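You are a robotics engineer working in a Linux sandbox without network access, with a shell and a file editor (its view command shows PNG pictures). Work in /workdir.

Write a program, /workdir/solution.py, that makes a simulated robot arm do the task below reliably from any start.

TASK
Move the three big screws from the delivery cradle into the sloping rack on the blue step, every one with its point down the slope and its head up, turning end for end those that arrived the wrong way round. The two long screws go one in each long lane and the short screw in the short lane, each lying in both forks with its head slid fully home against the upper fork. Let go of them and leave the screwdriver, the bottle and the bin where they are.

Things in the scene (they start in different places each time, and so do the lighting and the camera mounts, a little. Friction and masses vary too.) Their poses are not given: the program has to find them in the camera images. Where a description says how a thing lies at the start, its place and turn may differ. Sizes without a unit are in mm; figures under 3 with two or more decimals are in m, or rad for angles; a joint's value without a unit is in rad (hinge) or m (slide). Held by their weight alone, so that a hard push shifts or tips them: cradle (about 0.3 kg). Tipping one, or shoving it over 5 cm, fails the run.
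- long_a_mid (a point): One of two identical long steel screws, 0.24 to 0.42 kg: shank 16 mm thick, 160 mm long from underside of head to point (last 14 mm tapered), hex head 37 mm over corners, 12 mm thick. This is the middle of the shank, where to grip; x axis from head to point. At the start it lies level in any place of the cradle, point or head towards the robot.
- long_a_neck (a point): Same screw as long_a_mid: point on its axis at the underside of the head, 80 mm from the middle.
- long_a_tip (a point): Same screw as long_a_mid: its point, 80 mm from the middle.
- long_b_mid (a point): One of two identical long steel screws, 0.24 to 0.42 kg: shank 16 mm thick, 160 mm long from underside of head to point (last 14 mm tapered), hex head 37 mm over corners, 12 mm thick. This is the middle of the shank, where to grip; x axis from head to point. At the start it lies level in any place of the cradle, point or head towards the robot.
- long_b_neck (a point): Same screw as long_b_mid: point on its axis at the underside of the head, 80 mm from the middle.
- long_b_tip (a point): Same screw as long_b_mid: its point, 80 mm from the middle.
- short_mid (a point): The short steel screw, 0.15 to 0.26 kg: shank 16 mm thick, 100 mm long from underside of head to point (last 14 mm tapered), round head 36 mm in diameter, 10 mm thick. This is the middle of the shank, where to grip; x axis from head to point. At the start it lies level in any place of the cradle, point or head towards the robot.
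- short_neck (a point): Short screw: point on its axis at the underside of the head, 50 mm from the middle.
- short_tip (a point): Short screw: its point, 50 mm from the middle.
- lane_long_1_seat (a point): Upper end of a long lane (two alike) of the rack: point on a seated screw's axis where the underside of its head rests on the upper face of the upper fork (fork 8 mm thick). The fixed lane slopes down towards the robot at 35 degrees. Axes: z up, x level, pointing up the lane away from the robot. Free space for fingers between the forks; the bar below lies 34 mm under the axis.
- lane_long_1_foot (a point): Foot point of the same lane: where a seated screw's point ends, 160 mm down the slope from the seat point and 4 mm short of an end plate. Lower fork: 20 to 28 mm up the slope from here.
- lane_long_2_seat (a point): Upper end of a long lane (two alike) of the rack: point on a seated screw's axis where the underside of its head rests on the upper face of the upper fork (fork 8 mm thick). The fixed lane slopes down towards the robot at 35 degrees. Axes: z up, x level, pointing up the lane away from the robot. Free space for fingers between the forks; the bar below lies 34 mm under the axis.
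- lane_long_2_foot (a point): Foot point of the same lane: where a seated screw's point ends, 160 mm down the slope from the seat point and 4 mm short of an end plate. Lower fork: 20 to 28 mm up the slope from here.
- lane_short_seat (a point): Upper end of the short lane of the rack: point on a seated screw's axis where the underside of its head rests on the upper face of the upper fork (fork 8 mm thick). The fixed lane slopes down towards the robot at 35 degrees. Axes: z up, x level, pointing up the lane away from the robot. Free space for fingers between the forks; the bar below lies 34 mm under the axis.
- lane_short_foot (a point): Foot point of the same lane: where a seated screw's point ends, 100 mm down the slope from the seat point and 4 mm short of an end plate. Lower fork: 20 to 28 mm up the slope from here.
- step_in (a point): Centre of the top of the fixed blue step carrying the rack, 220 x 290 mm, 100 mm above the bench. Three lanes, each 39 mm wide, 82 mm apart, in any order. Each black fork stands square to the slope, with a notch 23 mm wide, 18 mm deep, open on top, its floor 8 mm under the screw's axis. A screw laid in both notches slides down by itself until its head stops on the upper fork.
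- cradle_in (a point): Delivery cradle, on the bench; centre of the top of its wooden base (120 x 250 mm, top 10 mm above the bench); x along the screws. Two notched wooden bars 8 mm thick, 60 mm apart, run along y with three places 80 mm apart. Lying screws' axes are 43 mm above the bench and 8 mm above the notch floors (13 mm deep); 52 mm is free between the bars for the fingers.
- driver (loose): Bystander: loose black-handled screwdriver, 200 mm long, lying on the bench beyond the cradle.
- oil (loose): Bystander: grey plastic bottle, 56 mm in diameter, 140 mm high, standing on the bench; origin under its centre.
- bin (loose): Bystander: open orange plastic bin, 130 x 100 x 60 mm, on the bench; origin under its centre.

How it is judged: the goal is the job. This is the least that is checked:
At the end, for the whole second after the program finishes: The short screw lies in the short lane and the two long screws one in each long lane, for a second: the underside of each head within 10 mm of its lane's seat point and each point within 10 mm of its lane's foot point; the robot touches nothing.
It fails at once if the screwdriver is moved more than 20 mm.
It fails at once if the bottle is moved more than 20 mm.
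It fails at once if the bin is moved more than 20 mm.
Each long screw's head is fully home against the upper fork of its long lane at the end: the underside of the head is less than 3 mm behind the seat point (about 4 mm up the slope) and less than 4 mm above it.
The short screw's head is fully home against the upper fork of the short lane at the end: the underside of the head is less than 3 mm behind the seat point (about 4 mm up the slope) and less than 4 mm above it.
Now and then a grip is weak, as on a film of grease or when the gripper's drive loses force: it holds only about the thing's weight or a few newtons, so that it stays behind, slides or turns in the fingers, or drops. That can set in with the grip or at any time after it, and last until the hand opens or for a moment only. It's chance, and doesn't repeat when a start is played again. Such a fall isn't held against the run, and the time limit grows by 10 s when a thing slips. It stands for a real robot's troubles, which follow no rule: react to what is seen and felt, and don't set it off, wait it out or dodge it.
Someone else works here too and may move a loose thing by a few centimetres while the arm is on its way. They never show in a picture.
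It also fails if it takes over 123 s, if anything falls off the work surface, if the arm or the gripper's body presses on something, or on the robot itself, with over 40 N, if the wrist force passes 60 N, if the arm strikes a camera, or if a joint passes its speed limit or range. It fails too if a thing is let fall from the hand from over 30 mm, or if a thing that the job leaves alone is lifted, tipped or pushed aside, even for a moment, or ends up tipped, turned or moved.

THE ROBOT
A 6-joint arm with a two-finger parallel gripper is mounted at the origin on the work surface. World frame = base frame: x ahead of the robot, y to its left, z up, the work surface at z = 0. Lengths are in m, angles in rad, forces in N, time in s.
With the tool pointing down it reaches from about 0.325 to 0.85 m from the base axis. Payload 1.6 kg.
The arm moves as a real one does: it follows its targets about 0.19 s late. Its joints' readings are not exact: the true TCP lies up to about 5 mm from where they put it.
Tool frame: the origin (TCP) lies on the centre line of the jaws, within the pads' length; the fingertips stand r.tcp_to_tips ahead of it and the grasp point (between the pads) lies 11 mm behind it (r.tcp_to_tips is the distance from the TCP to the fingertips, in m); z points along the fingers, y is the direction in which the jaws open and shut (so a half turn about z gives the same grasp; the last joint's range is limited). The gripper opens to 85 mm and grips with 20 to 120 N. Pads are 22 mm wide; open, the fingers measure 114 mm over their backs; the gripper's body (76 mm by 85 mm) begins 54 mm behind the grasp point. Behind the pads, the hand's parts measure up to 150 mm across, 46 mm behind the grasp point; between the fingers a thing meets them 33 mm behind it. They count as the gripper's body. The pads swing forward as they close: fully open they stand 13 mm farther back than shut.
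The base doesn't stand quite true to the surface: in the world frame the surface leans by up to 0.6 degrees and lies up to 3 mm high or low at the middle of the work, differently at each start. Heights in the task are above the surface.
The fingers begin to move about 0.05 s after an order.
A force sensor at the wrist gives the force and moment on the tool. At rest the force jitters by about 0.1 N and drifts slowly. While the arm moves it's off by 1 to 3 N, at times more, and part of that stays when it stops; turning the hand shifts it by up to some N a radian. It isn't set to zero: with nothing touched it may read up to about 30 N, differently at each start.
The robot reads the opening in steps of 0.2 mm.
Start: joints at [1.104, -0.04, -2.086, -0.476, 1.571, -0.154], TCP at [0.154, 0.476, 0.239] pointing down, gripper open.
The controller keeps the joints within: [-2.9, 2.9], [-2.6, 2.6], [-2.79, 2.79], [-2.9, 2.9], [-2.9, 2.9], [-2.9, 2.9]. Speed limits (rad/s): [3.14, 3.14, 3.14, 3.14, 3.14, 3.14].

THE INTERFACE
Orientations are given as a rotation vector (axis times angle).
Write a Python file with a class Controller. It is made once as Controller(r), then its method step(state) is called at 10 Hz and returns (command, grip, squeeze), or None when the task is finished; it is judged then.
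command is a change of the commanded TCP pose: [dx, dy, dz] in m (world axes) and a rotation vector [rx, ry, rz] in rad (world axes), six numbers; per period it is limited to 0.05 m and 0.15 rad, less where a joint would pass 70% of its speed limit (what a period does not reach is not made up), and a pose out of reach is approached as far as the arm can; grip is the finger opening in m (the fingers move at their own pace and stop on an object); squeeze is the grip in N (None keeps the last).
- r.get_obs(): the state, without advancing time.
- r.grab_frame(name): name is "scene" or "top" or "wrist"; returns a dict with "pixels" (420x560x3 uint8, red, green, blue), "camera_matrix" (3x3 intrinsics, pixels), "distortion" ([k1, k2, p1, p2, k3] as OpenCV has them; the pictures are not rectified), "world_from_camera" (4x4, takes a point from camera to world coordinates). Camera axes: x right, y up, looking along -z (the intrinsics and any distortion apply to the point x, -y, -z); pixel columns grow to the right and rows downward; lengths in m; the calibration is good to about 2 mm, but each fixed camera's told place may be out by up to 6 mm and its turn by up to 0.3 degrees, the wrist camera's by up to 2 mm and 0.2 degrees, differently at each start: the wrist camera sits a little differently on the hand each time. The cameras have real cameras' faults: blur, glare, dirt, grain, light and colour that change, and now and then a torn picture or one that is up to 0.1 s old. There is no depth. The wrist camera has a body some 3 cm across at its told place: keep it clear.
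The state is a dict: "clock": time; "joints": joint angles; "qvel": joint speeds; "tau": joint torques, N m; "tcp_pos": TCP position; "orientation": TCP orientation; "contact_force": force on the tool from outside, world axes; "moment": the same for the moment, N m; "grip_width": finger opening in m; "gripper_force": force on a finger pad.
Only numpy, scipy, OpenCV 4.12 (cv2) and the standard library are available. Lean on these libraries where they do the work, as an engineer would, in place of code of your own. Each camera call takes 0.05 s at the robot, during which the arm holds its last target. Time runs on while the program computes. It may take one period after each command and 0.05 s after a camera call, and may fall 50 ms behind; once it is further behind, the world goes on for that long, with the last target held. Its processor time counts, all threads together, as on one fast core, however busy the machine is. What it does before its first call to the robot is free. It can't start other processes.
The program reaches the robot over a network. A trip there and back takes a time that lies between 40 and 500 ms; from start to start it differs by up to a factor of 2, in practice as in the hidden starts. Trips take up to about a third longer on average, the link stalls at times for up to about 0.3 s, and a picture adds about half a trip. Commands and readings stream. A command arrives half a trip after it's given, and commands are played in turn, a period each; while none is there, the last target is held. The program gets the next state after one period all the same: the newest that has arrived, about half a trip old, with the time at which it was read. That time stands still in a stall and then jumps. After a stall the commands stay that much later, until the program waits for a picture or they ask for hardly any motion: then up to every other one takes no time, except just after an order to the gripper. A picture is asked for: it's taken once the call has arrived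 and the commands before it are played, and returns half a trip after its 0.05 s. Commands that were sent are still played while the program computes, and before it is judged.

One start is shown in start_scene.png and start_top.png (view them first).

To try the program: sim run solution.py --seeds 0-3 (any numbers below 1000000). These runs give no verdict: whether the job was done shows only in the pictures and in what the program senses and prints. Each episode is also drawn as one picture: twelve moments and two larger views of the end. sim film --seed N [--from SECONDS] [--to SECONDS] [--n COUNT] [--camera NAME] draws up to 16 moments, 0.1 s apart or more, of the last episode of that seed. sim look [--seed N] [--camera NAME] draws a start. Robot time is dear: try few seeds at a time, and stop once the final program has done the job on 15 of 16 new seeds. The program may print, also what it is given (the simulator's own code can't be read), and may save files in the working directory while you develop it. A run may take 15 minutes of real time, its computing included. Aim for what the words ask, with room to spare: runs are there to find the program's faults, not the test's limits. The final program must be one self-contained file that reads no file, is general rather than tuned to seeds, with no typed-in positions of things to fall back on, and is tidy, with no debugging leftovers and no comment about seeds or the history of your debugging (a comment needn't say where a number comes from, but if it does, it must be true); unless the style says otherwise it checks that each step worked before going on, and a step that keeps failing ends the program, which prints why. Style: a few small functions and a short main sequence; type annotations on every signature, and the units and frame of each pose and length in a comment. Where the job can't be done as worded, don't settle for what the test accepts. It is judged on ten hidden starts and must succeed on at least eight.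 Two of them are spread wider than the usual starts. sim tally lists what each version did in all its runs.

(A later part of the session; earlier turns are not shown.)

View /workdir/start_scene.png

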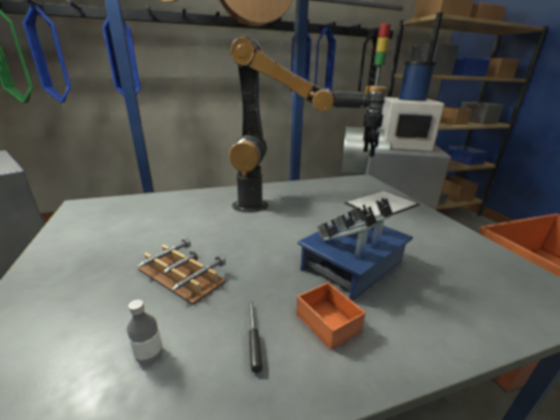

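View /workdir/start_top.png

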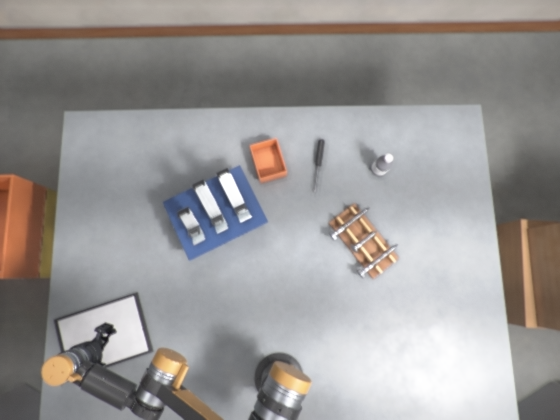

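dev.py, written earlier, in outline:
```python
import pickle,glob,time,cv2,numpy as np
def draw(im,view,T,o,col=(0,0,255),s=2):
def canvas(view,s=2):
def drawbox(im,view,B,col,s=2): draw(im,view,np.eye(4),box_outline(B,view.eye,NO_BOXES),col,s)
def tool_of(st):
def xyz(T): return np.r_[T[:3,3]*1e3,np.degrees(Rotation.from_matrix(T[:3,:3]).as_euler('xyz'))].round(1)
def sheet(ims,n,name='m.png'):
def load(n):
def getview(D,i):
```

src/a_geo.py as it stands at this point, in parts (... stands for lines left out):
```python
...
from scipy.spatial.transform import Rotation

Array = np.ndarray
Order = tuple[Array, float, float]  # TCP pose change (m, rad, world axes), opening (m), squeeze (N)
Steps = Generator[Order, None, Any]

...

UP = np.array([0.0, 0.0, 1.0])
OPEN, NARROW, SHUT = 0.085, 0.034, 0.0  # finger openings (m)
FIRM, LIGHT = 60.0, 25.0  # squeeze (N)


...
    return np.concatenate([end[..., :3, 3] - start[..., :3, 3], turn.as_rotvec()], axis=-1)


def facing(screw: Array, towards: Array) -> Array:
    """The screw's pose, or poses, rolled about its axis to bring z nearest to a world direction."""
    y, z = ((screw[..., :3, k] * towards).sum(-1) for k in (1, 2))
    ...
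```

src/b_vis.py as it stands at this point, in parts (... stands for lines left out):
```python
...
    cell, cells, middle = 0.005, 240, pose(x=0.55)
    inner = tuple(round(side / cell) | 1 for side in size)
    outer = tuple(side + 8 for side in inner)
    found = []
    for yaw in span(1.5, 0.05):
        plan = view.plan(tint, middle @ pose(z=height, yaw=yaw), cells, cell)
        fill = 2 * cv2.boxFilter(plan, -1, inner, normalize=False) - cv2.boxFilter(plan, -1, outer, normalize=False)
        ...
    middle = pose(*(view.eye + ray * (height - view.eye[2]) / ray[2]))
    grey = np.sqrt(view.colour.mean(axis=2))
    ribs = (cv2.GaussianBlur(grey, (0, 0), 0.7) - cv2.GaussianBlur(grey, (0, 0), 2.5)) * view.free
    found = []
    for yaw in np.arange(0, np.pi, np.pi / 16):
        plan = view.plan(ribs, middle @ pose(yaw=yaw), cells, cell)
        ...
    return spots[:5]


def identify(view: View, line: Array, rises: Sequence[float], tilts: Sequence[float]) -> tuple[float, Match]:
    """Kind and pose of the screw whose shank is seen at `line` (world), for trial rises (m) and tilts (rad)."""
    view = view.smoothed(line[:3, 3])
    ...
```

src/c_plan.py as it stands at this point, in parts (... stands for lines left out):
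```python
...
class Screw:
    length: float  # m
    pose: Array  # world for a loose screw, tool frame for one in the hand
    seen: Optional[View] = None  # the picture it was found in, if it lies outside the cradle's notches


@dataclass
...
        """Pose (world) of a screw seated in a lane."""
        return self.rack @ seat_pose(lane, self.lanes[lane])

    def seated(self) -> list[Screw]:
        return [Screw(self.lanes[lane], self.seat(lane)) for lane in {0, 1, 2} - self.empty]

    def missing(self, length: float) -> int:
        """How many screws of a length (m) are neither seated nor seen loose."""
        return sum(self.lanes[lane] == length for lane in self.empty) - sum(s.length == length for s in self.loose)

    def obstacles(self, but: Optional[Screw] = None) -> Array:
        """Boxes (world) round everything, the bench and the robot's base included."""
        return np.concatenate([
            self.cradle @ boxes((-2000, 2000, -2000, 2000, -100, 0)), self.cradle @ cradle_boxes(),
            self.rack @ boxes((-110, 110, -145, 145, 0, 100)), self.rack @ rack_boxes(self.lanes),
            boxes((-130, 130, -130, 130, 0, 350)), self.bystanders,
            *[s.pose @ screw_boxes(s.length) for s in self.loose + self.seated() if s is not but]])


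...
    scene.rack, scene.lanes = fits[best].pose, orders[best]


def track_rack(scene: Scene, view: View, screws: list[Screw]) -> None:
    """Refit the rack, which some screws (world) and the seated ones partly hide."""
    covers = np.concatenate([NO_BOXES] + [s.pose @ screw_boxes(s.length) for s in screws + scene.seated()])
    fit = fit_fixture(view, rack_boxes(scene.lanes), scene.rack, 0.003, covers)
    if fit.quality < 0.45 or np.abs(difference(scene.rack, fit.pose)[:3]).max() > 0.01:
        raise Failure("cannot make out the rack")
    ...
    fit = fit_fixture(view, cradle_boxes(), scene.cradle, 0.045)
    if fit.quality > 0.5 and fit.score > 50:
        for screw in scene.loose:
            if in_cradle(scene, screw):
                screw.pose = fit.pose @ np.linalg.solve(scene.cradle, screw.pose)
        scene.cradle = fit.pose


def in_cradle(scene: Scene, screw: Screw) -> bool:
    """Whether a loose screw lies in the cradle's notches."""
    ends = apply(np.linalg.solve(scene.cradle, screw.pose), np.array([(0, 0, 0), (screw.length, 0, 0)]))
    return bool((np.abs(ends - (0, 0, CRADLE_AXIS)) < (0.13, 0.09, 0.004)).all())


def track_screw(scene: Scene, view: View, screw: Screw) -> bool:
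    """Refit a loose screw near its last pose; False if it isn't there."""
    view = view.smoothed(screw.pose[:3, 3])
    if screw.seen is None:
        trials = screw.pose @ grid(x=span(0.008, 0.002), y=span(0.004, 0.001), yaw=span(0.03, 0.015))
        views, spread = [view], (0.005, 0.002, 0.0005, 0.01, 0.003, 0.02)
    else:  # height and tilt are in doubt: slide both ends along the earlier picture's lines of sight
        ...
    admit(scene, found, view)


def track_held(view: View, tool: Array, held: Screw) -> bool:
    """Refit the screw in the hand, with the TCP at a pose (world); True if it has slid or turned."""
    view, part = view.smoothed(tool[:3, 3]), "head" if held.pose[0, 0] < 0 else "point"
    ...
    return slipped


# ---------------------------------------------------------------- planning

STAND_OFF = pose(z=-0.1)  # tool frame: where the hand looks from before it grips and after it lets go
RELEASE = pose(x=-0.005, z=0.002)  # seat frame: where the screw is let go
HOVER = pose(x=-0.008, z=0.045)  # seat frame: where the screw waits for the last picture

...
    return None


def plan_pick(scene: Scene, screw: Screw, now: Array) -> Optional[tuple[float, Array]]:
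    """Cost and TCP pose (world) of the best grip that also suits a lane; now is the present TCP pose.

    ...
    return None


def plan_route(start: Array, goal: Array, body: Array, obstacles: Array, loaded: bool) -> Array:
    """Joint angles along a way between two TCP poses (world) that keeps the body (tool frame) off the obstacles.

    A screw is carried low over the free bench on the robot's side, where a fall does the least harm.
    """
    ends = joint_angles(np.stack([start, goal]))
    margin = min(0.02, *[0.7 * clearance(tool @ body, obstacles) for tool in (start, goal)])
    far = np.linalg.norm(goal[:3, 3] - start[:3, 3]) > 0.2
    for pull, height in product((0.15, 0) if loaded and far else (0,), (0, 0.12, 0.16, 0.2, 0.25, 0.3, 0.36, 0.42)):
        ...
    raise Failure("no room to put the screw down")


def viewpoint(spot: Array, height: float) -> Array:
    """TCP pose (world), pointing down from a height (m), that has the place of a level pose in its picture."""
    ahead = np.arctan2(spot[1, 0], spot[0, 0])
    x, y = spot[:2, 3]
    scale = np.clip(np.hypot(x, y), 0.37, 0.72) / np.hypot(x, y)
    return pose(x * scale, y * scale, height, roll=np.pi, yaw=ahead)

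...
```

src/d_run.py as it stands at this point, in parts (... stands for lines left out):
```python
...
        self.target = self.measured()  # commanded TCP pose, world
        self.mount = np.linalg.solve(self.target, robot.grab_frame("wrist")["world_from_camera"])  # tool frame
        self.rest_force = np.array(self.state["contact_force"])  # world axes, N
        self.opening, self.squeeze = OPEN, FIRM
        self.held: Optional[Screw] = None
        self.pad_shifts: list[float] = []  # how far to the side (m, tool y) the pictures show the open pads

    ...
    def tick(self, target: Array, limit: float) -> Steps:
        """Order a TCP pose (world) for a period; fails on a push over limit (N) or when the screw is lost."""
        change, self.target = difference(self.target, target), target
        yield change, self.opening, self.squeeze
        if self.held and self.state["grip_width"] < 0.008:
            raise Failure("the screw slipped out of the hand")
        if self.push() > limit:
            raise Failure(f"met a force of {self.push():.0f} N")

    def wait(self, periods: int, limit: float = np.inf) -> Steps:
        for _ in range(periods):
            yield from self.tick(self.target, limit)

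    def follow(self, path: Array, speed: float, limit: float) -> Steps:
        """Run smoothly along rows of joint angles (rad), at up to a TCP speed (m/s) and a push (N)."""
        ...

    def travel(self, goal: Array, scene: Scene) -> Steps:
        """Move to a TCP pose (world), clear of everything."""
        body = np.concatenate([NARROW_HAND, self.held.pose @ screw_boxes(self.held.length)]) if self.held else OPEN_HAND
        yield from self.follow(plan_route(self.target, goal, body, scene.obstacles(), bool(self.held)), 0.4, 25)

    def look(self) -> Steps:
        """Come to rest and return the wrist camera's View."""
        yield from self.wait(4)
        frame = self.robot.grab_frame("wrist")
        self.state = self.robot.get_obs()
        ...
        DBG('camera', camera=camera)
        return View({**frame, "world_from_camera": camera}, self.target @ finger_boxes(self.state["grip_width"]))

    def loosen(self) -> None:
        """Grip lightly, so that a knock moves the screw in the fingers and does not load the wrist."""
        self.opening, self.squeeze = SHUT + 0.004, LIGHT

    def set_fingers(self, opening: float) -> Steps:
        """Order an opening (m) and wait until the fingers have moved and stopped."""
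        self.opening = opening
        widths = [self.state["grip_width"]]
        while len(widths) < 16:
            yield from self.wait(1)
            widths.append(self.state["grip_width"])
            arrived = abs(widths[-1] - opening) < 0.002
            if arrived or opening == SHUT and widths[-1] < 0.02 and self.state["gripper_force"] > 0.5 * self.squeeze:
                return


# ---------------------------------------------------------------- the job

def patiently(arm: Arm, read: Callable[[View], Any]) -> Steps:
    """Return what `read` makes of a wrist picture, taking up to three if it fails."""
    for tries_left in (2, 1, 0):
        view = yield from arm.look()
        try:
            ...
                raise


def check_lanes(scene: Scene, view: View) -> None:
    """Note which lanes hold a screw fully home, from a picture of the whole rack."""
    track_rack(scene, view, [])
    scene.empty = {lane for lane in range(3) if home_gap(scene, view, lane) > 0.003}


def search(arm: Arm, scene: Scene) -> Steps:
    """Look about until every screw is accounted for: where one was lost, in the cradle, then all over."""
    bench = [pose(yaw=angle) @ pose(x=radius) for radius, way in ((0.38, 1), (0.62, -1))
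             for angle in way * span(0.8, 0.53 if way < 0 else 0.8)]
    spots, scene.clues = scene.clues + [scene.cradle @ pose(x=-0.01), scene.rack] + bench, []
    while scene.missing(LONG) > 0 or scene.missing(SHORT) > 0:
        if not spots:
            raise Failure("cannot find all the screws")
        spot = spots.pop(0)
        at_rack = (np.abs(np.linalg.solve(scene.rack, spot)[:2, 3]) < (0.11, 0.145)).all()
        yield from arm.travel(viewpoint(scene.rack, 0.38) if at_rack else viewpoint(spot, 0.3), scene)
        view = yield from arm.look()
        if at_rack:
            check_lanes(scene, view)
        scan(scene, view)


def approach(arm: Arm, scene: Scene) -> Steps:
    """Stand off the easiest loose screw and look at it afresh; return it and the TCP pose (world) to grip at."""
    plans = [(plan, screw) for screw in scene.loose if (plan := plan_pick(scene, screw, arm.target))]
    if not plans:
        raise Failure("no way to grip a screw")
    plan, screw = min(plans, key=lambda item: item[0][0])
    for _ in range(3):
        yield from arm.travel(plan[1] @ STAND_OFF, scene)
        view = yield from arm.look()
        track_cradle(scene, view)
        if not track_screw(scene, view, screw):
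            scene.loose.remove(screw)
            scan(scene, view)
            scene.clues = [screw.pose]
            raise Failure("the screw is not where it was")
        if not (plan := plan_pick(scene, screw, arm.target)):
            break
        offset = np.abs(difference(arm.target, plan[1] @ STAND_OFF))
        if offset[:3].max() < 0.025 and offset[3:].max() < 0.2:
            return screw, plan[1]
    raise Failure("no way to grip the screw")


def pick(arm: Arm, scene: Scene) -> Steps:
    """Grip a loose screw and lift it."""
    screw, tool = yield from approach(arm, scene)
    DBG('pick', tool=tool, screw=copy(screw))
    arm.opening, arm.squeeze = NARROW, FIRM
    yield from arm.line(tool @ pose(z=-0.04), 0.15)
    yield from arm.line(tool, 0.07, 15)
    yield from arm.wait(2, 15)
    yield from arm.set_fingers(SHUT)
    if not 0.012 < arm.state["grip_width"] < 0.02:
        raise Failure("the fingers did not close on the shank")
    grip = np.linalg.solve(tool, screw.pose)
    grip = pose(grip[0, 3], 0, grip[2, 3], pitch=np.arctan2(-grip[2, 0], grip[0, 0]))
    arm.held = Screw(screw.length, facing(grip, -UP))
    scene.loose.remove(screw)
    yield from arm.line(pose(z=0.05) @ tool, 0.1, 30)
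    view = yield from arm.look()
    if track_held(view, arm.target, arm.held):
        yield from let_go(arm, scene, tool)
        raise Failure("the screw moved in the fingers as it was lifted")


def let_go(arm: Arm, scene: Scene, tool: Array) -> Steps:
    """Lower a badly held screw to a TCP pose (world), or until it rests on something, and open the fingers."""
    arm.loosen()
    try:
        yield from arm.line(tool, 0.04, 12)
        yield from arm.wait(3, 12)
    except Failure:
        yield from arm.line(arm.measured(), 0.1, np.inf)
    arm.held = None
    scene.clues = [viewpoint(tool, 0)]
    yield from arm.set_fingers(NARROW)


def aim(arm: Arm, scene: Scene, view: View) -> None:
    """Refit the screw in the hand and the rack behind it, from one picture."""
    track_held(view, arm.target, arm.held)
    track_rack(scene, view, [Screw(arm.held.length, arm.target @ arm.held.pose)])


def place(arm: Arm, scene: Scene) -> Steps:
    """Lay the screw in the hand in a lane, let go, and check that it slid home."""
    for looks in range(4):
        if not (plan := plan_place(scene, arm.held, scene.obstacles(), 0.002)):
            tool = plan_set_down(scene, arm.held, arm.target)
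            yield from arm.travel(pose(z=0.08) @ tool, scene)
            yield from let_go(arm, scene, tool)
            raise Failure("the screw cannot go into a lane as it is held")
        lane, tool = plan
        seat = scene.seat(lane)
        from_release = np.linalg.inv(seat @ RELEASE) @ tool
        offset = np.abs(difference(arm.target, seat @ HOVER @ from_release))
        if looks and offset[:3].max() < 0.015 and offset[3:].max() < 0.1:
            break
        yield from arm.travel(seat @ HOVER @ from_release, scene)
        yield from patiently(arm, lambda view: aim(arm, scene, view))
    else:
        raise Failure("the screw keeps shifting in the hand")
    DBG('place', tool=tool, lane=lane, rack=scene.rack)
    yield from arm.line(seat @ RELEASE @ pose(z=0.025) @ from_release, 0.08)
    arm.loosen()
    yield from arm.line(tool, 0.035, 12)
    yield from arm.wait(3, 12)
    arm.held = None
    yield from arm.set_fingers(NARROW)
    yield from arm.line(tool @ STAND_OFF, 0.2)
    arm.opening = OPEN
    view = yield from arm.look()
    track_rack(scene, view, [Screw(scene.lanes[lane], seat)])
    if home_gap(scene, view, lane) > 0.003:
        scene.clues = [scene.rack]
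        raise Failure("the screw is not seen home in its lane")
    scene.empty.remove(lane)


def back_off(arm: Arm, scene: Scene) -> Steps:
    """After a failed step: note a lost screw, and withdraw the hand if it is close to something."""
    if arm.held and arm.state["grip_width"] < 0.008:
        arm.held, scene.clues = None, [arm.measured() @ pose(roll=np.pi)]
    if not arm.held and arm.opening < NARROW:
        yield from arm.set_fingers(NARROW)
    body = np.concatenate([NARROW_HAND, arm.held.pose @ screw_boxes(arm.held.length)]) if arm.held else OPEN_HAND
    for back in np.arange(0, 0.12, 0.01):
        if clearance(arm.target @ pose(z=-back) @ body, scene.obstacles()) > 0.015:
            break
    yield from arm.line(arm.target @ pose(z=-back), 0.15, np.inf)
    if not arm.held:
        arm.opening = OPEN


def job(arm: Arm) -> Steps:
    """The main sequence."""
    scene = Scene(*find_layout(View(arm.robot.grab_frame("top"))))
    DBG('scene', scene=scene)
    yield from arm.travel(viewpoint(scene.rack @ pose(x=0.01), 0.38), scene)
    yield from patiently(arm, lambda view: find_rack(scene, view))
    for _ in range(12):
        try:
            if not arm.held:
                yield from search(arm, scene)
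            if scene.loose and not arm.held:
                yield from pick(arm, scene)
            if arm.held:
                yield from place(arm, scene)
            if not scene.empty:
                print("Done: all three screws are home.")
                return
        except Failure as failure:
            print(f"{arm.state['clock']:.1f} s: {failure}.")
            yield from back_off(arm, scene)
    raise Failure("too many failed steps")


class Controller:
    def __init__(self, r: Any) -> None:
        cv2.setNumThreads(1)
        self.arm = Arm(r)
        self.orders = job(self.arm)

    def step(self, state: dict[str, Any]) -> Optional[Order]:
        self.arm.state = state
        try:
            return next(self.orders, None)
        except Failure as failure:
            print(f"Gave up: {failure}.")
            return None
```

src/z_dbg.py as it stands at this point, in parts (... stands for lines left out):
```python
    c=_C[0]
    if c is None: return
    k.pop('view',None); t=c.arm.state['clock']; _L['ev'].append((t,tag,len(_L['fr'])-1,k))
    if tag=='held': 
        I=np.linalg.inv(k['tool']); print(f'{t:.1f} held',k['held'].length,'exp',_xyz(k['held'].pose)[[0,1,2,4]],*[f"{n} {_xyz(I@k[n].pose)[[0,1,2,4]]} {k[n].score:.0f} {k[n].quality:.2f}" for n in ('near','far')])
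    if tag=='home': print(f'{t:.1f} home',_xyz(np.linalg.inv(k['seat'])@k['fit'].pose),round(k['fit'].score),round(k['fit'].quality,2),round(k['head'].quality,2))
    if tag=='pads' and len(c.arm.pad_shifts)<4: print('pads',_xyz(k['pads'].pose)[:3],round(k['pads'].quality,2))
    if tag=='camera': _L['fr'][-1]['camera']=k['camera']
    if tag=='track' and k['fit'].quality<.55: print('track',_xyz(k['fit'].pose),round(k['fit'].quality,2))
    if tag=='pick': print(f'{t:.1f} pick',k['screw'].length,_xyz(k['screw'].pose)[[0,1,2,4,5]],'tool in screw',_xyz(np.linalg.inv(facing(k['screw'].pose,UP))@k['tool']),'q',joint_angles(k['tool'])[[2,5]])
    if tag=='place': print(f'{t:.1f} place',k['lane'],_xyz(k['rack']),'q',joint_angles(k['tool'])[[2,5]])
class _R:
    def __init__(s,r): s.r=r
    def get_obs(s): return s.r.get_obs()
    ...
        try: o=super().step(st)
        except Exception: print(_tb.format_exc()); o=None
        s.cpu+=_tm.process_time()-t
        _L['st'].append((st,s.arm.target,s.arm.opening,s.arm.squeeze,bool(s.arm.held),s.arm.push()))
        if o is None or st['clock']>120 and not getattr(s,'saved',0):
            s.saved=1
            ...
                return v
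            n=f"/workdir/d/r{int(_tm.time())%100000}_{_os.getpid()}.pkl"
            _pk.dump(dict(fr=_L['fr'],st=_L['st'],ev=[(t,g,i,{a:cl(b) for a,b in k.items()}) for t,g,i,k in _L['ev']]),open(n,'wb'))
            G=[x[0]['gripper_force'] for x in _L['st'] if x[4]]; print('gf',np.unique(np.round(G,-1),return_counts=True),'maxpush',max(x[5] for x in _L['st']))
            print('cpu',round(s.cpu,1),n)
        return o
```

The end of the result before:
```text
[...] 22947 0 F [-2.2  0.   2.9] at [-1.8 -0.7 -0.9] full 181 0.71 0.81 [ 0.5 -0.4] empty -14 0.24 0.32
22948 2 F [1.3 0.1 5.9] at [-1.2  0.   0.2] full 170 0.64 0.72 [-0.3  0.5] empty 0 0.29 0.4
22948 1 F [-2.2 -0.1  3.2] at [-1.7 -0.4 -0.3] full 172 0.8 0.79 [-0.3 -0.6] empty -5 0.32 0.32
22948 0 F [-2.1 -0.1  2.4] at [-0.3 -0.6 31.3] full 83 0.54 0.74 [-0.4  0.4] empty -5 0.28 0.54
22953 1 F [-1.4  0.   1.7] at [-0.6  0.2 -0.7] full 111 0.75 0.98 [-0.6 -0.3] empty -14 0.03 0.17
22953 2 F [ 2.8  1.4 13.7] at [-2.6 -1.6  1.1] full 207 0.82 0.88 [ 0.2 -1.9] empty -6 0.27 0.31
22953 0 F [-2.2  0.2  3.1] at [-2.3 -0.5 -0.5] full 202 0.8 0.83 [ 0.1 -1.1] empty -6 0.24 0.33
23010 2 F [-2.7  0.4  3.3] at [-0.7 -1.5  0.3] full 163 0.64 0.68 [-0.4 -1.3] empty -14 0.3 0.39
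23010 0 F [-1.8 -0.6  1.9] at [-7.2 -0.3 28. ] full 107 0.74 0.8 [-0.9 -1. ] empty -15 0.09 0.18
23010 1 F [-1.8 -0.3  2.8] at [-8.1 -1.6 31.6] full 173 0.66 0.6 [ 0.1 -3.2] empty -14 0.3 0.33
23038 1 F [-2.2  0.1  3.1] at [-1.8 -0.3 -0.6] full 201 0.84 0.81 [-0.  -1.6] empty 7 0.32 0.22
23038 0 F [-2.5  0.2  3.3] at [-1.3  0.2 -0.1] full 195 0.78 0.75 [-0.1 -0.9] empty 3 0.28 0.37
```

```bash
cd /workdir; python3 - <<'E'
s=open('src/a_geo.py').read()
s=s.replace("FIRM, LIGHT = 60.0, 25.0  # squeeze (N)","SQUEEZE = 40.0  # N; light enough that a knock moves the screw in the fingers and does not overload the wrist")
s=s.replace("Order = tuple[Array, float, float]","Order = tuple[Array, float, float]")
open('src/a_geo.py','w').write(s)
s=open('src/b_vis.py').read()
a=s.index("def identify")
s=s[:a]+'''def identify(view: View, line: Array, rises: Sequence[float], tilts: Sequence[float]) -> list[tuple[float, Match]]:
    """Each kind's best match to a shank seen along a pose's x axis (world), for trial rises (m) and tilts (rad)."""
    shank = lines(*[[(-0.025, y, 0), (0.025, y, 0)] for y in (-0.0068, 0.0068)], spacing=0.002)
    sight = view.eye - line[:3, 3]
    trials = facing(line @ grid(y=span(0.005, 0.001), yaw=span(0.12, 0.015)), sight)
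    line = facing(best_match(view, shank, trials).pose, UP)
    axes = pose(*np.outer(sight / sight[2], rises))[:, None] @ line @ grid(pitch=tilts, yaw=(0, np.pi))
    nudges, found = grid(x=span(0.002, 0.001), y=span(0.002, 0.001), yaw=span(0.03, 0.015)), []
    for length in (LONG, SHORT):
        trials = axes.reshape(-1, 1, 4, 4) @ grid(x=-np.arange(0.03, length - 0.02, 0.002))
        found.append((length, match_screw(view, length, match_screw(view, length, trials, spins=2).pose @ nudges)))
    return found


'''
s=s.replace("view.free\n    found = []","view.free * (1 - view.tint)\n    found = []")
open('src/b_vis.py','w').write(s)

s=open('src/c_plan.py').read()
s=s.replace("""    seen: Optional[View] = None  # the picture it was found in, if it lies outside the cradle's notches
""","""    seen: Optional[View] = None  # the picture it was found in, if it lies outside the notches
    doubts: int = 0  # signs that it does not sit in the fingers as believed
""")
s=s.replace("self.rack @ boxes((-110, 110, -145, 145, 0, 100)), self.rack @ rack_boxes(self.lanes),","self.rack @ boxes((-110, 110, -145, 145, 0, 100), (-110, 110, -165, 165, 0, 12)),\n            self.rack @ rack_boxes(self.lanes),")
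a=s.index("def track_screw");b=s.index("def track_held")
s=s[:a]+'''def track_screw(view: View, screw: Screw) -> None:
    """Refit a loose screw near its last pose."""
    view, half = view.smoothed(screw.pose[:3, 3]), screw.length / 2
    if screw.seen is None:  # in notches: only its place along them and its direction are in doubt
        trials = grid(x=span(0.02, 0.002), y=span(0.004, 0.001), yaw=np.r_[span(0.02, 0.02), span(0.02, 0.02) + np.pi])
        trials = facing(screw.pose, UP) @ pose(x=half) @ trials @ pose(x=-half)
        views, spread = [view], (0.005, 0.002, 0.0005, 0.01, 0.003, 0.02)
    else:  # its height and tilt are in doubt: slide both ends along the earlier picture's lines of sight
        ends = apply(screw.pose, np.array([(0, 0, 0), (screw.length, 0, 0)]))
        rises = np.array(list(product(span(0.028, 0.004), repeat=2)))[..., None]
        ends = ends + rises * (screw.seen.eye - ends) / (screw.seen.eye - ends)[:, 2:]
        dx, dy, dz = (ends[:, 1] - ends[:, 0]).T
        trials = pose(*ends.mean(axis=1).T, pitch=-np.arctan2(dz, np.hypot(dx, dy)), yaw=np.arctan2(dy, dx))
        trials = trials[:, None] @ grid(x=span(0.004, 0.002) - half, y=span(0.002, 0.002))
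        views, spread = [screw.seen, view], (0.005, 0.005, 0.005, 0.01, 0.05, 0.05)
    fit = fit_screw(views, screw.length, match_screw(view, screw.length, trials, spins=3).pose, spread)
    DBG('track', fit=fit, length=screw.length)
    if fit.quality < 0.4 or fit.score < 45:
        raise Failure("the screw is not where it was")
    screw.pose = fit.pose


def inspect_lane(scene: Scene, view: View, lane: int) -> None:
    """Note whether a lane's screw is fully home; one that lies in the lane short of that counts as loose."""
    seat, length = scene.seat(lane), scene.lanes[lane]
    view = view.smoothed(seat[:3, 3])
    trials = seat @ grid(x=np.arange(-0.02, 0.003, 0.001), y=span(0.004, 0.001), yaw=span(0.04, 0.02))
    guess = match_screw(view, length, trials, spins=3).pose
    fit = fit_screw([view], length, guess, (0.003, 0.002, 0.0005, 0.01, 0.003, 0.02))
    DBG('home', seat=seat, length=length, fit=fit)
    scene.empty.add(lane)
    if fit.score > 45 and np.linalg.solve(seat, fit.pose)[0, 3] > -0.003:
        scene.empty.remove(lane)
    else:
        admit(scene, [(length, fit)], view)


def admit(scene: Scene, found: list[tuple[float, Match]], seen: Optional[View]) -> None:
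    """Take the convincing ones of some (length, match) as loose screws, best first, unless they are known."""
    for length, match in sorted(found, key=lambda item: -item[1].score):
        apart = clearance(match.pose @ screw_boxes(length)[:1], scene.screw_boxes()[::2]) > -0.008
        DBG('cand', length=length, fit=match, apart=apart)
        if match.quality > 0.42 and match.score > 50 and apart and scene.missing(length) > 0:
            scene.loose.append(Screw(length, match.pose, seen))


def scan(scene: Scene, view: View) -> None:
    """Add the missing screws that a picture shows: in the cradle's places or, failing that, anywhere."""
    track_cradle(scene, view)
    view = view.smoothed(view.eye * (1, 1, 0) + CRADLE_AXIS * UP)
    places = scene.cradle @ grid(y=(-0.08, 0, 0.08), z=[CRADLE_AXIS])
    admit(scene, [option for place in places for option in identify(view, place, [0], [0])], None)
    if scene.complete():
        return
    supports, probe, found = scene.obstacles(), boxes((-8, 8, -8, 8, -8, 8)), []
    for height in (0.012, 0.05, 0.112, 0.16, 0.21):  # m: on the bench, the cradle, the step and the lanes
        for spot in thread_spots(view, scene.cradle[2, 3] + height):
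            known = hidden(view.eye + 2 * (spot[None, :3, 3] - view.eye), view.eye, scene.screw_boxes())[0]
            if not known and -0.008 < clearance(spot @ probe, supports) < 0.02:
                rises, tilts = ([0], span(0.12, 0.06)) if height < 0.02 else (span(0.015, 0.015), span(0.6, 0.15))
                found += identify(view, spot, rises, tilts)
    admit(scene, found, view)


'''+s[b:]
s=s.replace('''    def seated(self) -> list[Screw]:
        return [Screw(self.lanes[lane], self.seat(lane)) for lane in {0, 1, 2} - self.empty]
''','''    def seated(self) -> list[Screw]:
        """The screws that are fully home."""
        return [Screw(self.lanes[lane], self.seat(lane)) for lane in {0, 1, 2} - self.empty]
''')
s=s.replace('''    def obstacles(''','''    def complete(self) -> bool:
        """Whether every screw is seated or seen loose."""
        return max(self.missing(LONG), self.missing(SHORT)) <= 0

    def screw_boxes(self, but: Optional[Screw] = None) -> Array:
        """Boxes (world) round the shank and the head of each known screw."""
        return np.concatenate([NO_BOXES] + [screw.pose @ screw_boxes(screw.length)
                                            for screw in self.loose + self.seated() if screw is not but])

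    def obstacles(''').replace("self.bystanders,\n            *[s.pose @ screw_boxes(s.length) for s in self.loose + self.seated() if s is not but]])","self.bystanders, self.screw_boxes(but)])")
s=s.replace('''def track_rack(scene: Scene, view: View, screws: list[Screw]) -> None:
    """Refit the rack, which some screws (world) and the seated ones partly hide."""
    covers = np.concatenate([NO_BOXES] + [s.pose @ screw_boxes(s.length) for s in screws + scene.seated()])
    fit = fit_fixture(view, rack_boxes(scene.lanes), scene.rack, 0.003, covers)''','''def track_rack(scene: Scene, view: View, cover: Array) -> None:
    """Refit the rack, which the known screws and some more boxes (world) partly hide."""
    fit = fit_fixture(view, rack_boxes(scene.lanes), scene.rack, 0.003, np.concatenate([cover, scene.screw_boxes()]))
    DBG('rack', fit=fit)''')
s=s.replace('''            if in_cradle(scene, screw):
''','''            if screw.seen is None:
''')
a=s.index("def in_cradle");b=s.index("def track_screw");s=s[:a]+s[b:]
a=s.index("def track_held");b=s.index("# ---------------------------------------------------------------- planning")
s=s[:a]+'''def track_held(view: View, tool: Array, held: Screw, allow_slip: bool) -> None:
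    """Refit the screw in the hand, with the TCP at a pose (world); fails if it is not made out where allowed."""
    view, part = view.smoothed(tool[:3, 3]), "head" if held.pose[0, 0] < 0 else "point"
    gripped = pose(x=np.linalg.inv(held.pose)[0, 3])  # the place between the pads, screw frame
    pivot, back = tool @ held.pose @ gripped, np.linalg.inv(gripped)
    nudges = grid(x=span(0.006, 0.0005), z=span(0.004, 0.002), yaw=span(0.036, 0.009))
    near = far = match_screw(view, held.length, pivot @ nudges @ back, part)
    if near.quality < 0.75:
        slips = grid(pitch=span(1.0, 0.06), z=(-0.008, 0, 0.006))[:, None] @ grid(x=span(0.06, 0.002))
        far = match_screw(view, held.length, pivot @ slips @ back, part, spins=4)
    DBG('held', tool=tool, held=copy(held), near=near, far=far, fit=far)
    if near.quality > max(0.42, 0.7 * far.quality):  # a picture tells the slide well, the skew roughly
        nudge = np.linalg.solve(pivot, near.pose @ gripped)
        held.pose = held.pose @ gripped @ pose(x=nudge[0, 3], yaw=nudge[1, 0] / 2) @ back
    elif allow_slip and far.quality > 0.75:
        held.pose = facing(np.linalg.solve(tool, far.pose), -UP)
        held.doubts += 1
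    else:
        raise Failure("the screw has moved in the fingers")


'''+s[b:]
s=s.replace("RELEASE = pose(x=-0.005, z=0.002)","RELEASE = pose(x=-0.005, z=0.003)")
a=s.index("def plan_pick");b=s.index("def plan_route")
s=s[:a]+'''def grip_options(screw: Screw, obstacles: Array) -> tuple[Array, Array, Array]:
    """Ways to hold a screw: where along it (m), the tool's pose about that place (screw frame), and the costs."""
    along = np.arange(0.018, screw.length - 0.025, 0.002)
    costs = 100 * np.abs(along - BALANCE[screw.length]) + 9 * ((along < 0.031) | (along > screw.length - 0.045))
    fingers = (facing(screw.pose, UP) @ pose(x=along, pitch=np.pi))[:, None] @ NARROW_HAND[:2]
    costs += [300 * max(0.004 - gap, 0) + 3 * (gap < 0.004) + 99 * (gap < 0)
              for gap in (clearance(pair, obstacles[1:]) for pair in fingers)]
    spot, lean, flip, depth = np.array(list(product(
        np.argsort(costs)[:7:2], np.radians((10, 0, 20, -10)), (0, np.pi), (0.011, 0.006, 0)))).T
    spot = spot.astype(int)
    return (along[spot], pose(pitch=np.pi - lean) @ pose(z=depth, yaw=flip),
            costs[spot] + 3 * np.abs(lean - 0.12) + 8 * screw.length * flip + 100 * (0.011 - depth))


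def plan_pick(scene: Scene, screw: Screw, now: Array) -> Optional[tuple[float, Array]]:
    """Cost and TCP pose (world) of the best grip on a screw, by preference one that suits a lane.

    The last joint can't make a half turn from everywhere, so the hand may roll about the shank, lean
    along it, stand a little askew to it, or take the screw with the camera over the point.
    Grips that need no turn from the present TCP pose, now, are favoured.
    """
    obstacles = scene.obstacles(but=screw)
    along, hands, grip_costs = grip_options(screw, obstacles)
    holds = np.linalg.inv(pose(x=along) @ hands)
    roll, skew = np.radians(list(product(span(25, 5), span(4, 4)))).T
    tools = (facing(screw.pose, UP) @ pose(x=along))[:, None] @ pose(roll=roll, yaw=skew) @ hands[:, None]
    tools = tools.reshape(-1, 4, 4)
    turning = np.abs(difference(now, tools)[:, 3:]).max(axis=1) > 0.05
    costs = (np.maximum(strain(tools), strain(tools @ STAND_OFF)) + 0.5 * turning).reshape(len(holds), -1)
    costs += grip_costs[:, None] + 5 * np.abs(roll) + 10 * np.abs(skew)
    with_lane = costs + place_options(scene, screw.length, holds)[1].min(axis=1)[:, None]

    @cache
    def suits_lane(grip: int) -> bool:
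        return plan_place(scene, Screw(screw.length, holds[grip]), obstacles, 0.004) is not None

    for extra, margin, table in ((0, 0.0035, with_lane), (20, 0.0015, with_lane), (40, 0.0015, costs)):
        for k in np.argsort(table, axis=None)[:min(np.isfinite(table).sum(), 1200)]:
            if hand_fits(tools[k], obstacles, margin) and (table is costs or suits_lane(k // len(roll))):
                return extra + table.flat[k], tools[k]
    return None


'''+s[b:]
s=s.replace("margin = min(0.02, *[0.7 * clearance(tool @ body, obstacles) for tool in (start, goal)])","margin = min(0.02, *[clearance(tool @ body, obstacles) - 0.004 for tool in (start, goal)])")
open('src/c_plan.py','w').write(s)

s=open('src/d_run.py').read()
s=s.replace("        self.opening, self.squeeze = OPEN, FIRM\n","        self.opening = OPEN  # m\n").replace("self.opening, self.squeeze\n","self.opening, SQUEEZE\n").replace("0.5 * self.squeeze","SQUEEZE / 2")
a=s.index("    def loosen");b=s.index("    def set_fingers");s=s[:a]+s[b:]
s=s.replace('''    def wait(self, periods: int, limit: float = np.inf) -> Steps:
        for _ in range(periods):
            yield from self.tick(self.target, limit)
''','''    def settle(self, limit: float = np.inf) -> Steps:
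        """Hold the target until the arm has all but reached it, or the push passes limit (N)."""
        for period in range(15):
            yield from self.tick(self.target, limit)
            near = np.abs(difference(self.measured(), self.target)[:3]).max() < 0.005
            if period > 1 and near and np.abs(self.state["qvel"]).max() < 0.06:
                return
''').replace("yield from self.wait(4)","yield from self.settle()").replace("yield from self.wait(1)","yield from self.tick(self.target, np.inf)")
a=s.index("def check_lanes");b=s.index("class Controller")
s=s[:a]+'''def search(arm: Arm, scene: Scene) -> Steps:
    """Look about until every screw is accounted for: where one was lost, in the cradle, then all over."""
    bench = [pose(yaw=angle) @ pose(x=radius) for radius, angle in
             ((0.38, 0.8), (0.38, 0), (0.38, -0.8), (0.62, -0.8), (0.62, -0.25), (0.62, 0.25), (0.62, 0.8))]
    spots, scene.clues = scene.clues + [scene.cradle @ pose(x=-0.01), scene.rack] + bench, []
    while not scene.complete():
        if not spots:
            raise Failure("cannot find all the screws")
        spot = spots.pop(0)
        at_rack = (np.abs(np.linalg.solve(scene.rack, spot)[:2, 3]) < (0.11, 0.145)).all()
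        yield from arm.travel(viewpoint(scene.rack, 0.36) if at_rack else viewpoint(spot, 0.3), scene)
        view = yield from arm.look()
        if at_rack:
            track_rack(scene, view, NO_BOXES)
            for lane in range(3):
                inspect_lane(scene, view, lane)
        scan(scene, view)


def approach(arm: Arm, scene: Scene) -> Steps:
    """Stand off the easiest loose screw and look at it afresh; return it and the TCP pose (world) to grip at."""
    plans = [(plan, screw) for screw in scene.loose if (plan := plan_pick(scene, screw, arm.target))]
    if not plans:
        scene.clues, scene.loose = [scene.loose[0].pose], []
        raise Failure("no way to grip a screw")
    plan, screw = min(plans, key=lambda item: item[0][0] - 10 * (item[1].seen is not None))
    try:
        for _ in range(3):
            yield from arm.travel(plan[1] @ STAND_OFF, scene)
            yield from patiently(arm, lambda view: (track_cradle(scene, view), track_screw(view, screw)))
            if not (plan := plan_pick(scene, screw, arm.target)):
                break
            if is_near(arm.target, plan[1] @ STAND_OFF, 0.025, 0.2):
                return screw, plan[1]
        raise Failure("no way to grip the screw")
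    finally:  # it is about to be gripped, or else has to be found anew
        scene.loose.remove(screw)
        scene.clues = [screw.pose @ pose(x=screw.length / 2)]


def pick(arm: Arm, scene: Scene) -> Steps:
    """Grip a loose screw, lift it and check that it came along unmoved."""
    screw, tool = yield from approach(arm, scene)
    DBG('pick', tool=tool, screw=copy(screw))
    arm.opening = NARROW
    yield from arm.line(tool @ pose(z=-0.04), 0.12)
    yield from arm.line(tool, 0.06 if screw.seen is None else 0.035, 12)
    yield from arm.settle(12)
    yield from arm.set_fingers(SHUT)
    if not 0.012 < arm.state["grip_width"] < 0.02:
        raise Failure("the fingers did not close on the shank")
    grip = np.linalg.solve(tool, screw.pose)  # the pads centre and square it
    grip = pose(grip[0, 3], 0, grip[2, 3], pitch=np.arctan2(-grip[2, 0], grip[0, 0]))
    arm.held = Screw(screw.length, facing(grip, -UP))
    yield from arm.line(pose(z=0.05) @ tool, 0.1, 25)
    try:
        yield from patiently(arm, lambda view: track_held(view, arm.target, arm.held, allow_slip=False))
        if arm.state["gripper_force"] < SQUEEZE / 4:
            raise Failure("the grip is weak")
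    except Failure:
        yield from let_go(arm, scene, pose(z=0.002) @ tool)
        raise


def let_go(arm: Arm, scene: Scene, tool: Array) -> Steps:
    """Lower a badly held screw to a TCP pose (world), or until it rests on something, and open the fingers."""
    try:
        yield from arm.line(tool, 0.04, 14)
        yield from arm.settle(14)
    except Failure:
        yield from arm.line(arm.measured(), 0.1, np.inf)
    arm.held, scene.clues = None, [tool]
    yield from arm.set_fingers(NARROW)
    yield from arm.line(arm.target @ pose(z=-0.06), 0.15, np.inf)


def aim(arm: Arm, scene: Scene, view: View) -> None:
    """Refit the screw in the hand and the rack behind it, from one picture."""
    track_held(view, arm.target, arm.held, allow_slip=True)
    track_rack(scene, view, arm.target @ arm.held.pose @ screw_boxes(arm.held.length))


def hover(arm: Arm, scene: Scene) -> Steps:
    """Bring the screw over a lane; return the lane and the tool's pose in the screw's frame, None to regrip."""
    for looks in range(4):
        if arm.held.doubts > 1 or not (plan := plan_place(scene, arm.held, scene.obstacles(), 0.002)):
            break
        seat = scene.seat(plan[0])
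        hand = np.linalg.solve(seat @ RELEASE, plan[1])
        if looks and is_near(arm.target, seat @ HOVER @ hand, 0.015, 0.12):
            return plan[0], hand
        yield from arm.travel(seat @ HOVER @ hand, scene)
        yield from patiently(arm, lambda view: aim(arm, scene, view))
    return None


def place(arm: Arm, scene: Scene) -> Steps:
    """Lay the screw in the hand in a lane, let go, and check that it slid home."""
    if not (plan := (yield from hover(arm, scene))):
        tool = plan_set_down(scene, arm.held, arm.target)
        yield from arm.travel(pose(z=0.12) @ tool, scene)
        yield from let_go(arm, scene, tool)
        raise Failure("the screw sat badly in the fingers and was put down")
    lane, hand = plan
    seat = scene.seat(lane)
    DBG('place', tool=seat @ RELEASE @ hand, lane=lane, rack=scene.rack)
    try:
        yield from arm.line(seat @ HOVER @ pose(z=-0.02) @ hand, 0.07, 10)
        yield from arm.line(seat @ RELEASE @ hand, 0.03, 10)
        yield from arm.settle(10)
    except Failure:
        if not is_near(arm.measured(), seat @ RELEASE @ hand, 0.005, 0.05):
            yield from arm.line(seat @ HOVER @ hand, 0.1, np.inf)
            raise
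    arm.held, scene.clues = None, [seat]
    yield from arm.set_fingers(NARROW)
    yield from arm.line(arm.target @ STAND_OFF, 0.2)
    arm.opening = OPEN
    yield from patiently(arm, lambda view: confirm(scene, view, lane))


def confirm(scene: Scene, view: View, lane: int) -> None:
    """Fail unless a picture shows the lane's screw fully home."""
    track_rack(scene, view, scene.seat(lane) @ screw_boxes(scene.lanes[lane]))
    inspect_lane(scene, view, lane)
    if lane in scene.empty:
        raise Failure("the screw is not home in its lane")


def back_off(arm: Arm, scene: Scene) -> Steps:
    """After a failed step: note a lost screw, and withdraw the hand if it is close to something."""
    if arm.held and arm.state["grip_width"] < 0.008:
        arm.held, scene.clues = None, [arm.measured()]
    if arm.held:
        arm.held.doubts += 1
    elif arm.opening < NARROW:
        yield from arm.set_fingers(NARROW)
    body, obstacles = arm.body(), scene.obstacles()
    goals = [arm.target @ pose(z=-back) for back in np.arange(0, 0.12, 0.01)]
    goal = next((tool for tool in goals if clearance(tool @ body, obstacles) > 0.02), goals[-1])
    if reachable(goal):
        yield from arm.line(goal, 0.15, np.inf)
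    arm.opening = SHUT if arm.held else OPEN


def job(arm: Arm) -> Steps:
    """The main sequence."""
    scene = Scene(*find_layout(View(arm.robot.grab_frame("top"))))
    DBG('scene', scene=scene)
    yield from arm.travel(viewpoint(scene.rack @ pose(x=0.01), 0.38), scene)
    yield from patiently(arm, lambda view: find_rack(scene, view))
    setbacks = 0
    while scene.empty:
        try:
            if arm.held:
                yield from place(arm, scene)
            elif scene.complete():
                yield from pick(arm, scene)
            else:
                yield from search(arm, scene)
        except Failure as failure:
            setbacks += 1
            if setbacks > MAX_SETBACKS:
                raise
            print(f"Setback at {arm.state['clock']:.1f} s: {failure}.")
            yield from back_off(arm, scene)
    print("Done: all three screws are home.")


'''+s[b:]
s=s.replace('''        body = np.concatenate([NARROW_HAND, self.held.pose @ screw_boxes(self.held.length)]) if self.held else OPEN_HAND
        yield from self.follow(plan_route(self.target, goal, body, scene''','''        yield from self.follow(plan_route(self.target, goal, self.body(), scene''')
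s=s.replace('''    def push(''','''    def body(self) -> Array:
        """Boxes (tool frame) round the hand and what it holds."""
        return np.concatenate([NARROW_HAND, self.held.pose @ screw_boxes(self.held.length)]) if self.held else OPEN_HAND

    def push(''')
s=s.replace("for tries_left in (2, 1, 0):","for tries_left in (1, 0):").replace("taking up to three if it fails","taking a second one if that fails")
s=s.replace("# ---------------------------------------------------------------- the job\n","# ---------------------------------------------------------------- the job\n\nMAX_SETBACKS = 8\n\n")
open('src/d_run.py','w').write(s)
s=open('src/a_geo.py').read()
s=s.replace('''def facing(''','''def is_near(start: Array, end: Array, shift: float, turn: float) -> bool:
    """Whether two poses differ by less than a shift (m) and a turn (rad) on every axis."""
    return bool((np.abs(difference(start, end)) < np.repeat((shift, turn), 3)).all())


def facing(''')
open('src/a_geo.py','w').write(s)
s=open('src/c_plan.py').read()
s=s.replace('''def viewpoint(spot: Array, height: float) -> Array:
    """TCP pose (world), pointing down from a height (m), that has the place of a level pose in its picture."""
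    ahead = np.arctan2(spot[1, 0], spot[0, 0])
    x, y = spot[:2, 3]
''','''def viewpoint(spot: Array, height: float) -> Array:
    """TCP pose (world), pointing down from a height (m), that has a pose (world) square in its picture."""
    x, y = spot[:2, 3]
    ahead = np.arctan2(y, x) + np.arctan(np.tan(np.arctan2(spot[1, 0], spot[0, 0]) - np.arctan2(y, x)))
''')
open('src/c_plan.py','w').write(s)
s=open('src/z_dbg.py').read()
s=s.replace(",round(k['head'].quality,2))",")").replace("s.arm.squeeze","40").replace("if tag=='pads' and len(c.arm.pad_shifts)<4","if tag=='pads' and len(c.arm.pad_shifts)<2")
s=s.replace("k['fit'].quality<.55: print('track',_xyz(k['fit'].pose),round(k['fit'].quality,2))","(k['fit'].quality<.55 or k['fit'].score<70): print('track',_xyz(k['fit'].pose),round(k['fit'].score),round(k['fit'].quality,2))\n    if tag=='rack' and k['fit'].quality<.65: print('rack q',k['fit'].quality)\n    if tag=='cand' and k['apart'] and k['fit'].score>35 and (t>9 or k['fit'].score<70): print(f'{t:.1f} cand',k['length'],_xyz(facing(k['fit'].pose,UP)),round(k['fit'].score),round(k['fit'].quality,2))")
s=s.replace("    if tag=='held': \n","    if tag=='held' and k['near'].quality<.7: \n").replace("    if tag=='place': print(f'{t:.1f} place',k['lane'],_xyz(k['rack']),'q',joint_angles(k['tool'])[[2,5]])\n","")
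s=s.replace("G=[x[0]['gripper_force'] for x in _L['st'] if x[4]]; print('gf',np.unique(np.round(G,-1),return_counts=True),","print('weak',[(round(x[0]['clock'],1),round(x[0]['gripper_force'])) for x in _L['st'] if x[4] and x[0]['gripper_force']<20][::3],")
open('src/z_dbg.py','w').write(s)
E
export OMP_NUM_THREADS=1 OPENBLAS_NUM_THREADS=1; python3 t4.py | tail -12; cat > t11.py <<'E'
from dev import *
import dev,sys
R=[]
dev.DBG=lambda tag,**k:R.append(k)
for f in sorted(glob.glob('d/r*.pkl')):
    n=f[3:8];D=load(n);sc=Scene(*find_layout(View(D['fr'][1])));find_rack(sc,getview(D,2)[0]);t=time.process_time();R.clear();scan(sc,getview(D,3)[0]);t=time.process_time()-t
    print(n,[(s.length,xyz(np.linalg.solve(sc.cradle,s.pose))[[0,1]]) for s in sc.loose],[round(r['fit'].score) for r in R],round(t,2))
E
python3 t11.py
```

```text
49 c0.8 x38 z-11 r0 p0 A h0.22 r0.51 0.01s | c2.0 x66 z-11 r0 p0 A h0.24 r0.50 0.01s | c5.9 x76 z-10 r25 p0 A h0.23 r0.46 0.01s
50 c2.3 x70 z-11 r0 p0 A h0.24 r0.39 0.01s | c4.0 x48 z-11 r10 p0 A h0.21 r0.39 0.01s | c5.2 x74 z-10 r-20 p0 A h0.23 r0.39 0.01s
51 c1.7 x68 z-11 r0 p10 A h0.24 r0.39 0.01s | c2.6 x66 z-11 r-5 p0 A h0.30 r0.39 0.01s | c5.1 x42 z-10 r-20 p0 A h0.30 r0.39 0.01s
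52 c3.1 x70 z-11 r-10 p0 A h0.24 r0.39 0.01s | c3.7 x40 z-11 r0 p-10 B h0.25 r0.39 0.01s | c6.1 x72 z-10 r-20 p0 A h0.30 r0.39 0.01s
53 c2.2 x44 z-11 r0 p10 A h0.22 r0.51 0.02s | c5.3 x70 z-10 r-25 p-9 A h0.24 r0.48 0.01s | c5.9 x74 z-10 r25 p-9 A h0.24 r0.42 0.01s
54 c2.3 x74 z-11 r0 p10 A h0.23 r0.47 0.01s | c3.4 x42 z-11 r10 p0 A h0.25 r0.45 0.01s | c6.9 x73 z-5 r-25 p-9 A h0.26 r0.46 0.01s
55 c1.4 x42 z-11 r0 p10 A h0.22 r0.46 0.01s | c3.0 x74 z-11 r0 p10 A h0.23 r0.53 0.02s | c5.9 x76 z-10 r-25 p0 A h0.24 r0.43 0.01s
56 c1.1 x36 z-11 r0 p0 A h0.22 r0.39 0.01s | c4.2 x74 z-11 r5 p0 A h0.25 r0.39 0.01s | c6.5 x70 z-10 r25 p0 A h0.25 r0.39 0.01s
57 c2.5 x72 z-11 r0 p10 A h0.24 r0.39 0.01s | c3.7 x42 z-11 r-15 p0 A h0.22 r0.39 0.02s | c5.9 x76 z-10 r20 p0 A h0.25 r0.39 0.01s
58 c3.4 x78 z-11 r0 p10 A h0.23 r0.40 0.01s | c4.7 x70 z-11 r15 p0 A h0.30 r0.39 0.01s | c5.2 x40 z-11 r0 p-10 B h0.25 r0.39 0.01s
59 c1.4 x42 z-11 r0 p0 A h0.22 r0.43 0.01s | c4.4 x76 z-11 r10 p0 A h0.26 r0.39 0.02s | c5.3 x70 z-10 r-25 p-9 A h0.24 r0.39 0.01s
0 0.09822428312500002 0.16773562999999925
22529 [(0.16, array([-81.,  80.])), (0.16, array([-81. , -82.2])), (0.1, array([-50.,   0.]))] [181, 174, 115, 88, 74, 70] 0.19
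22579 [(0.16, array([-80.,  -1.])), (0.16, array([-79., -81.])), (0.1, array([-47.,  80.]))] [180, 172, 116, 81, 80, 78] 0.18
22591 [(0.16, array([-84. , -81.3])), (0.16, array([-81. ,  80.2])), (0.1, array([-46.,  -0.]))] [172, 156, 107, 77, 70, 69] 0.2
22945 [(0.16, array([-80.,  80.])), (0.16, array([-82.,  -0.])), (0.1, array([-51., -81.]))] [178, 170, 115, 79, 70, 67] 0.19
22947 [(0.16, array([-82.,  80.])), (0.16, array([-82.,  -1.])), (0.1, array([-53. , -80.8]))] [191, 175, 123, 94, 68, 65] 0.19
22948 [(0.16, array([-83., -81.])), (0.16, array([-84. ,   0.3])), (0.1, array([-46. ,  80.7]))] [178, 164, 111, 86, 68, 67] 0.22
22953 [(0.16, array([-77.,  80.])), (0.16, array([-77.,   1.])), (0.1, array([-53. , -79.8]))] [175, 157, 107, 90, 69, 65] 0.21
23010 [(0.16, array([-81. ,  81.2])), (0.16, array([-81. ,  -0.2])), (0.1, array([-52. , -80.8]))] [147, 141, 110, 76, 66, 63] 0.2
23038 [(0.16, array([-80.,  80.])), (0.16, array([-83.,  -1.])), (0.1, array([-47. , -80.7]))] [179, 166, 94, 79, 76, 75] 0.21
```

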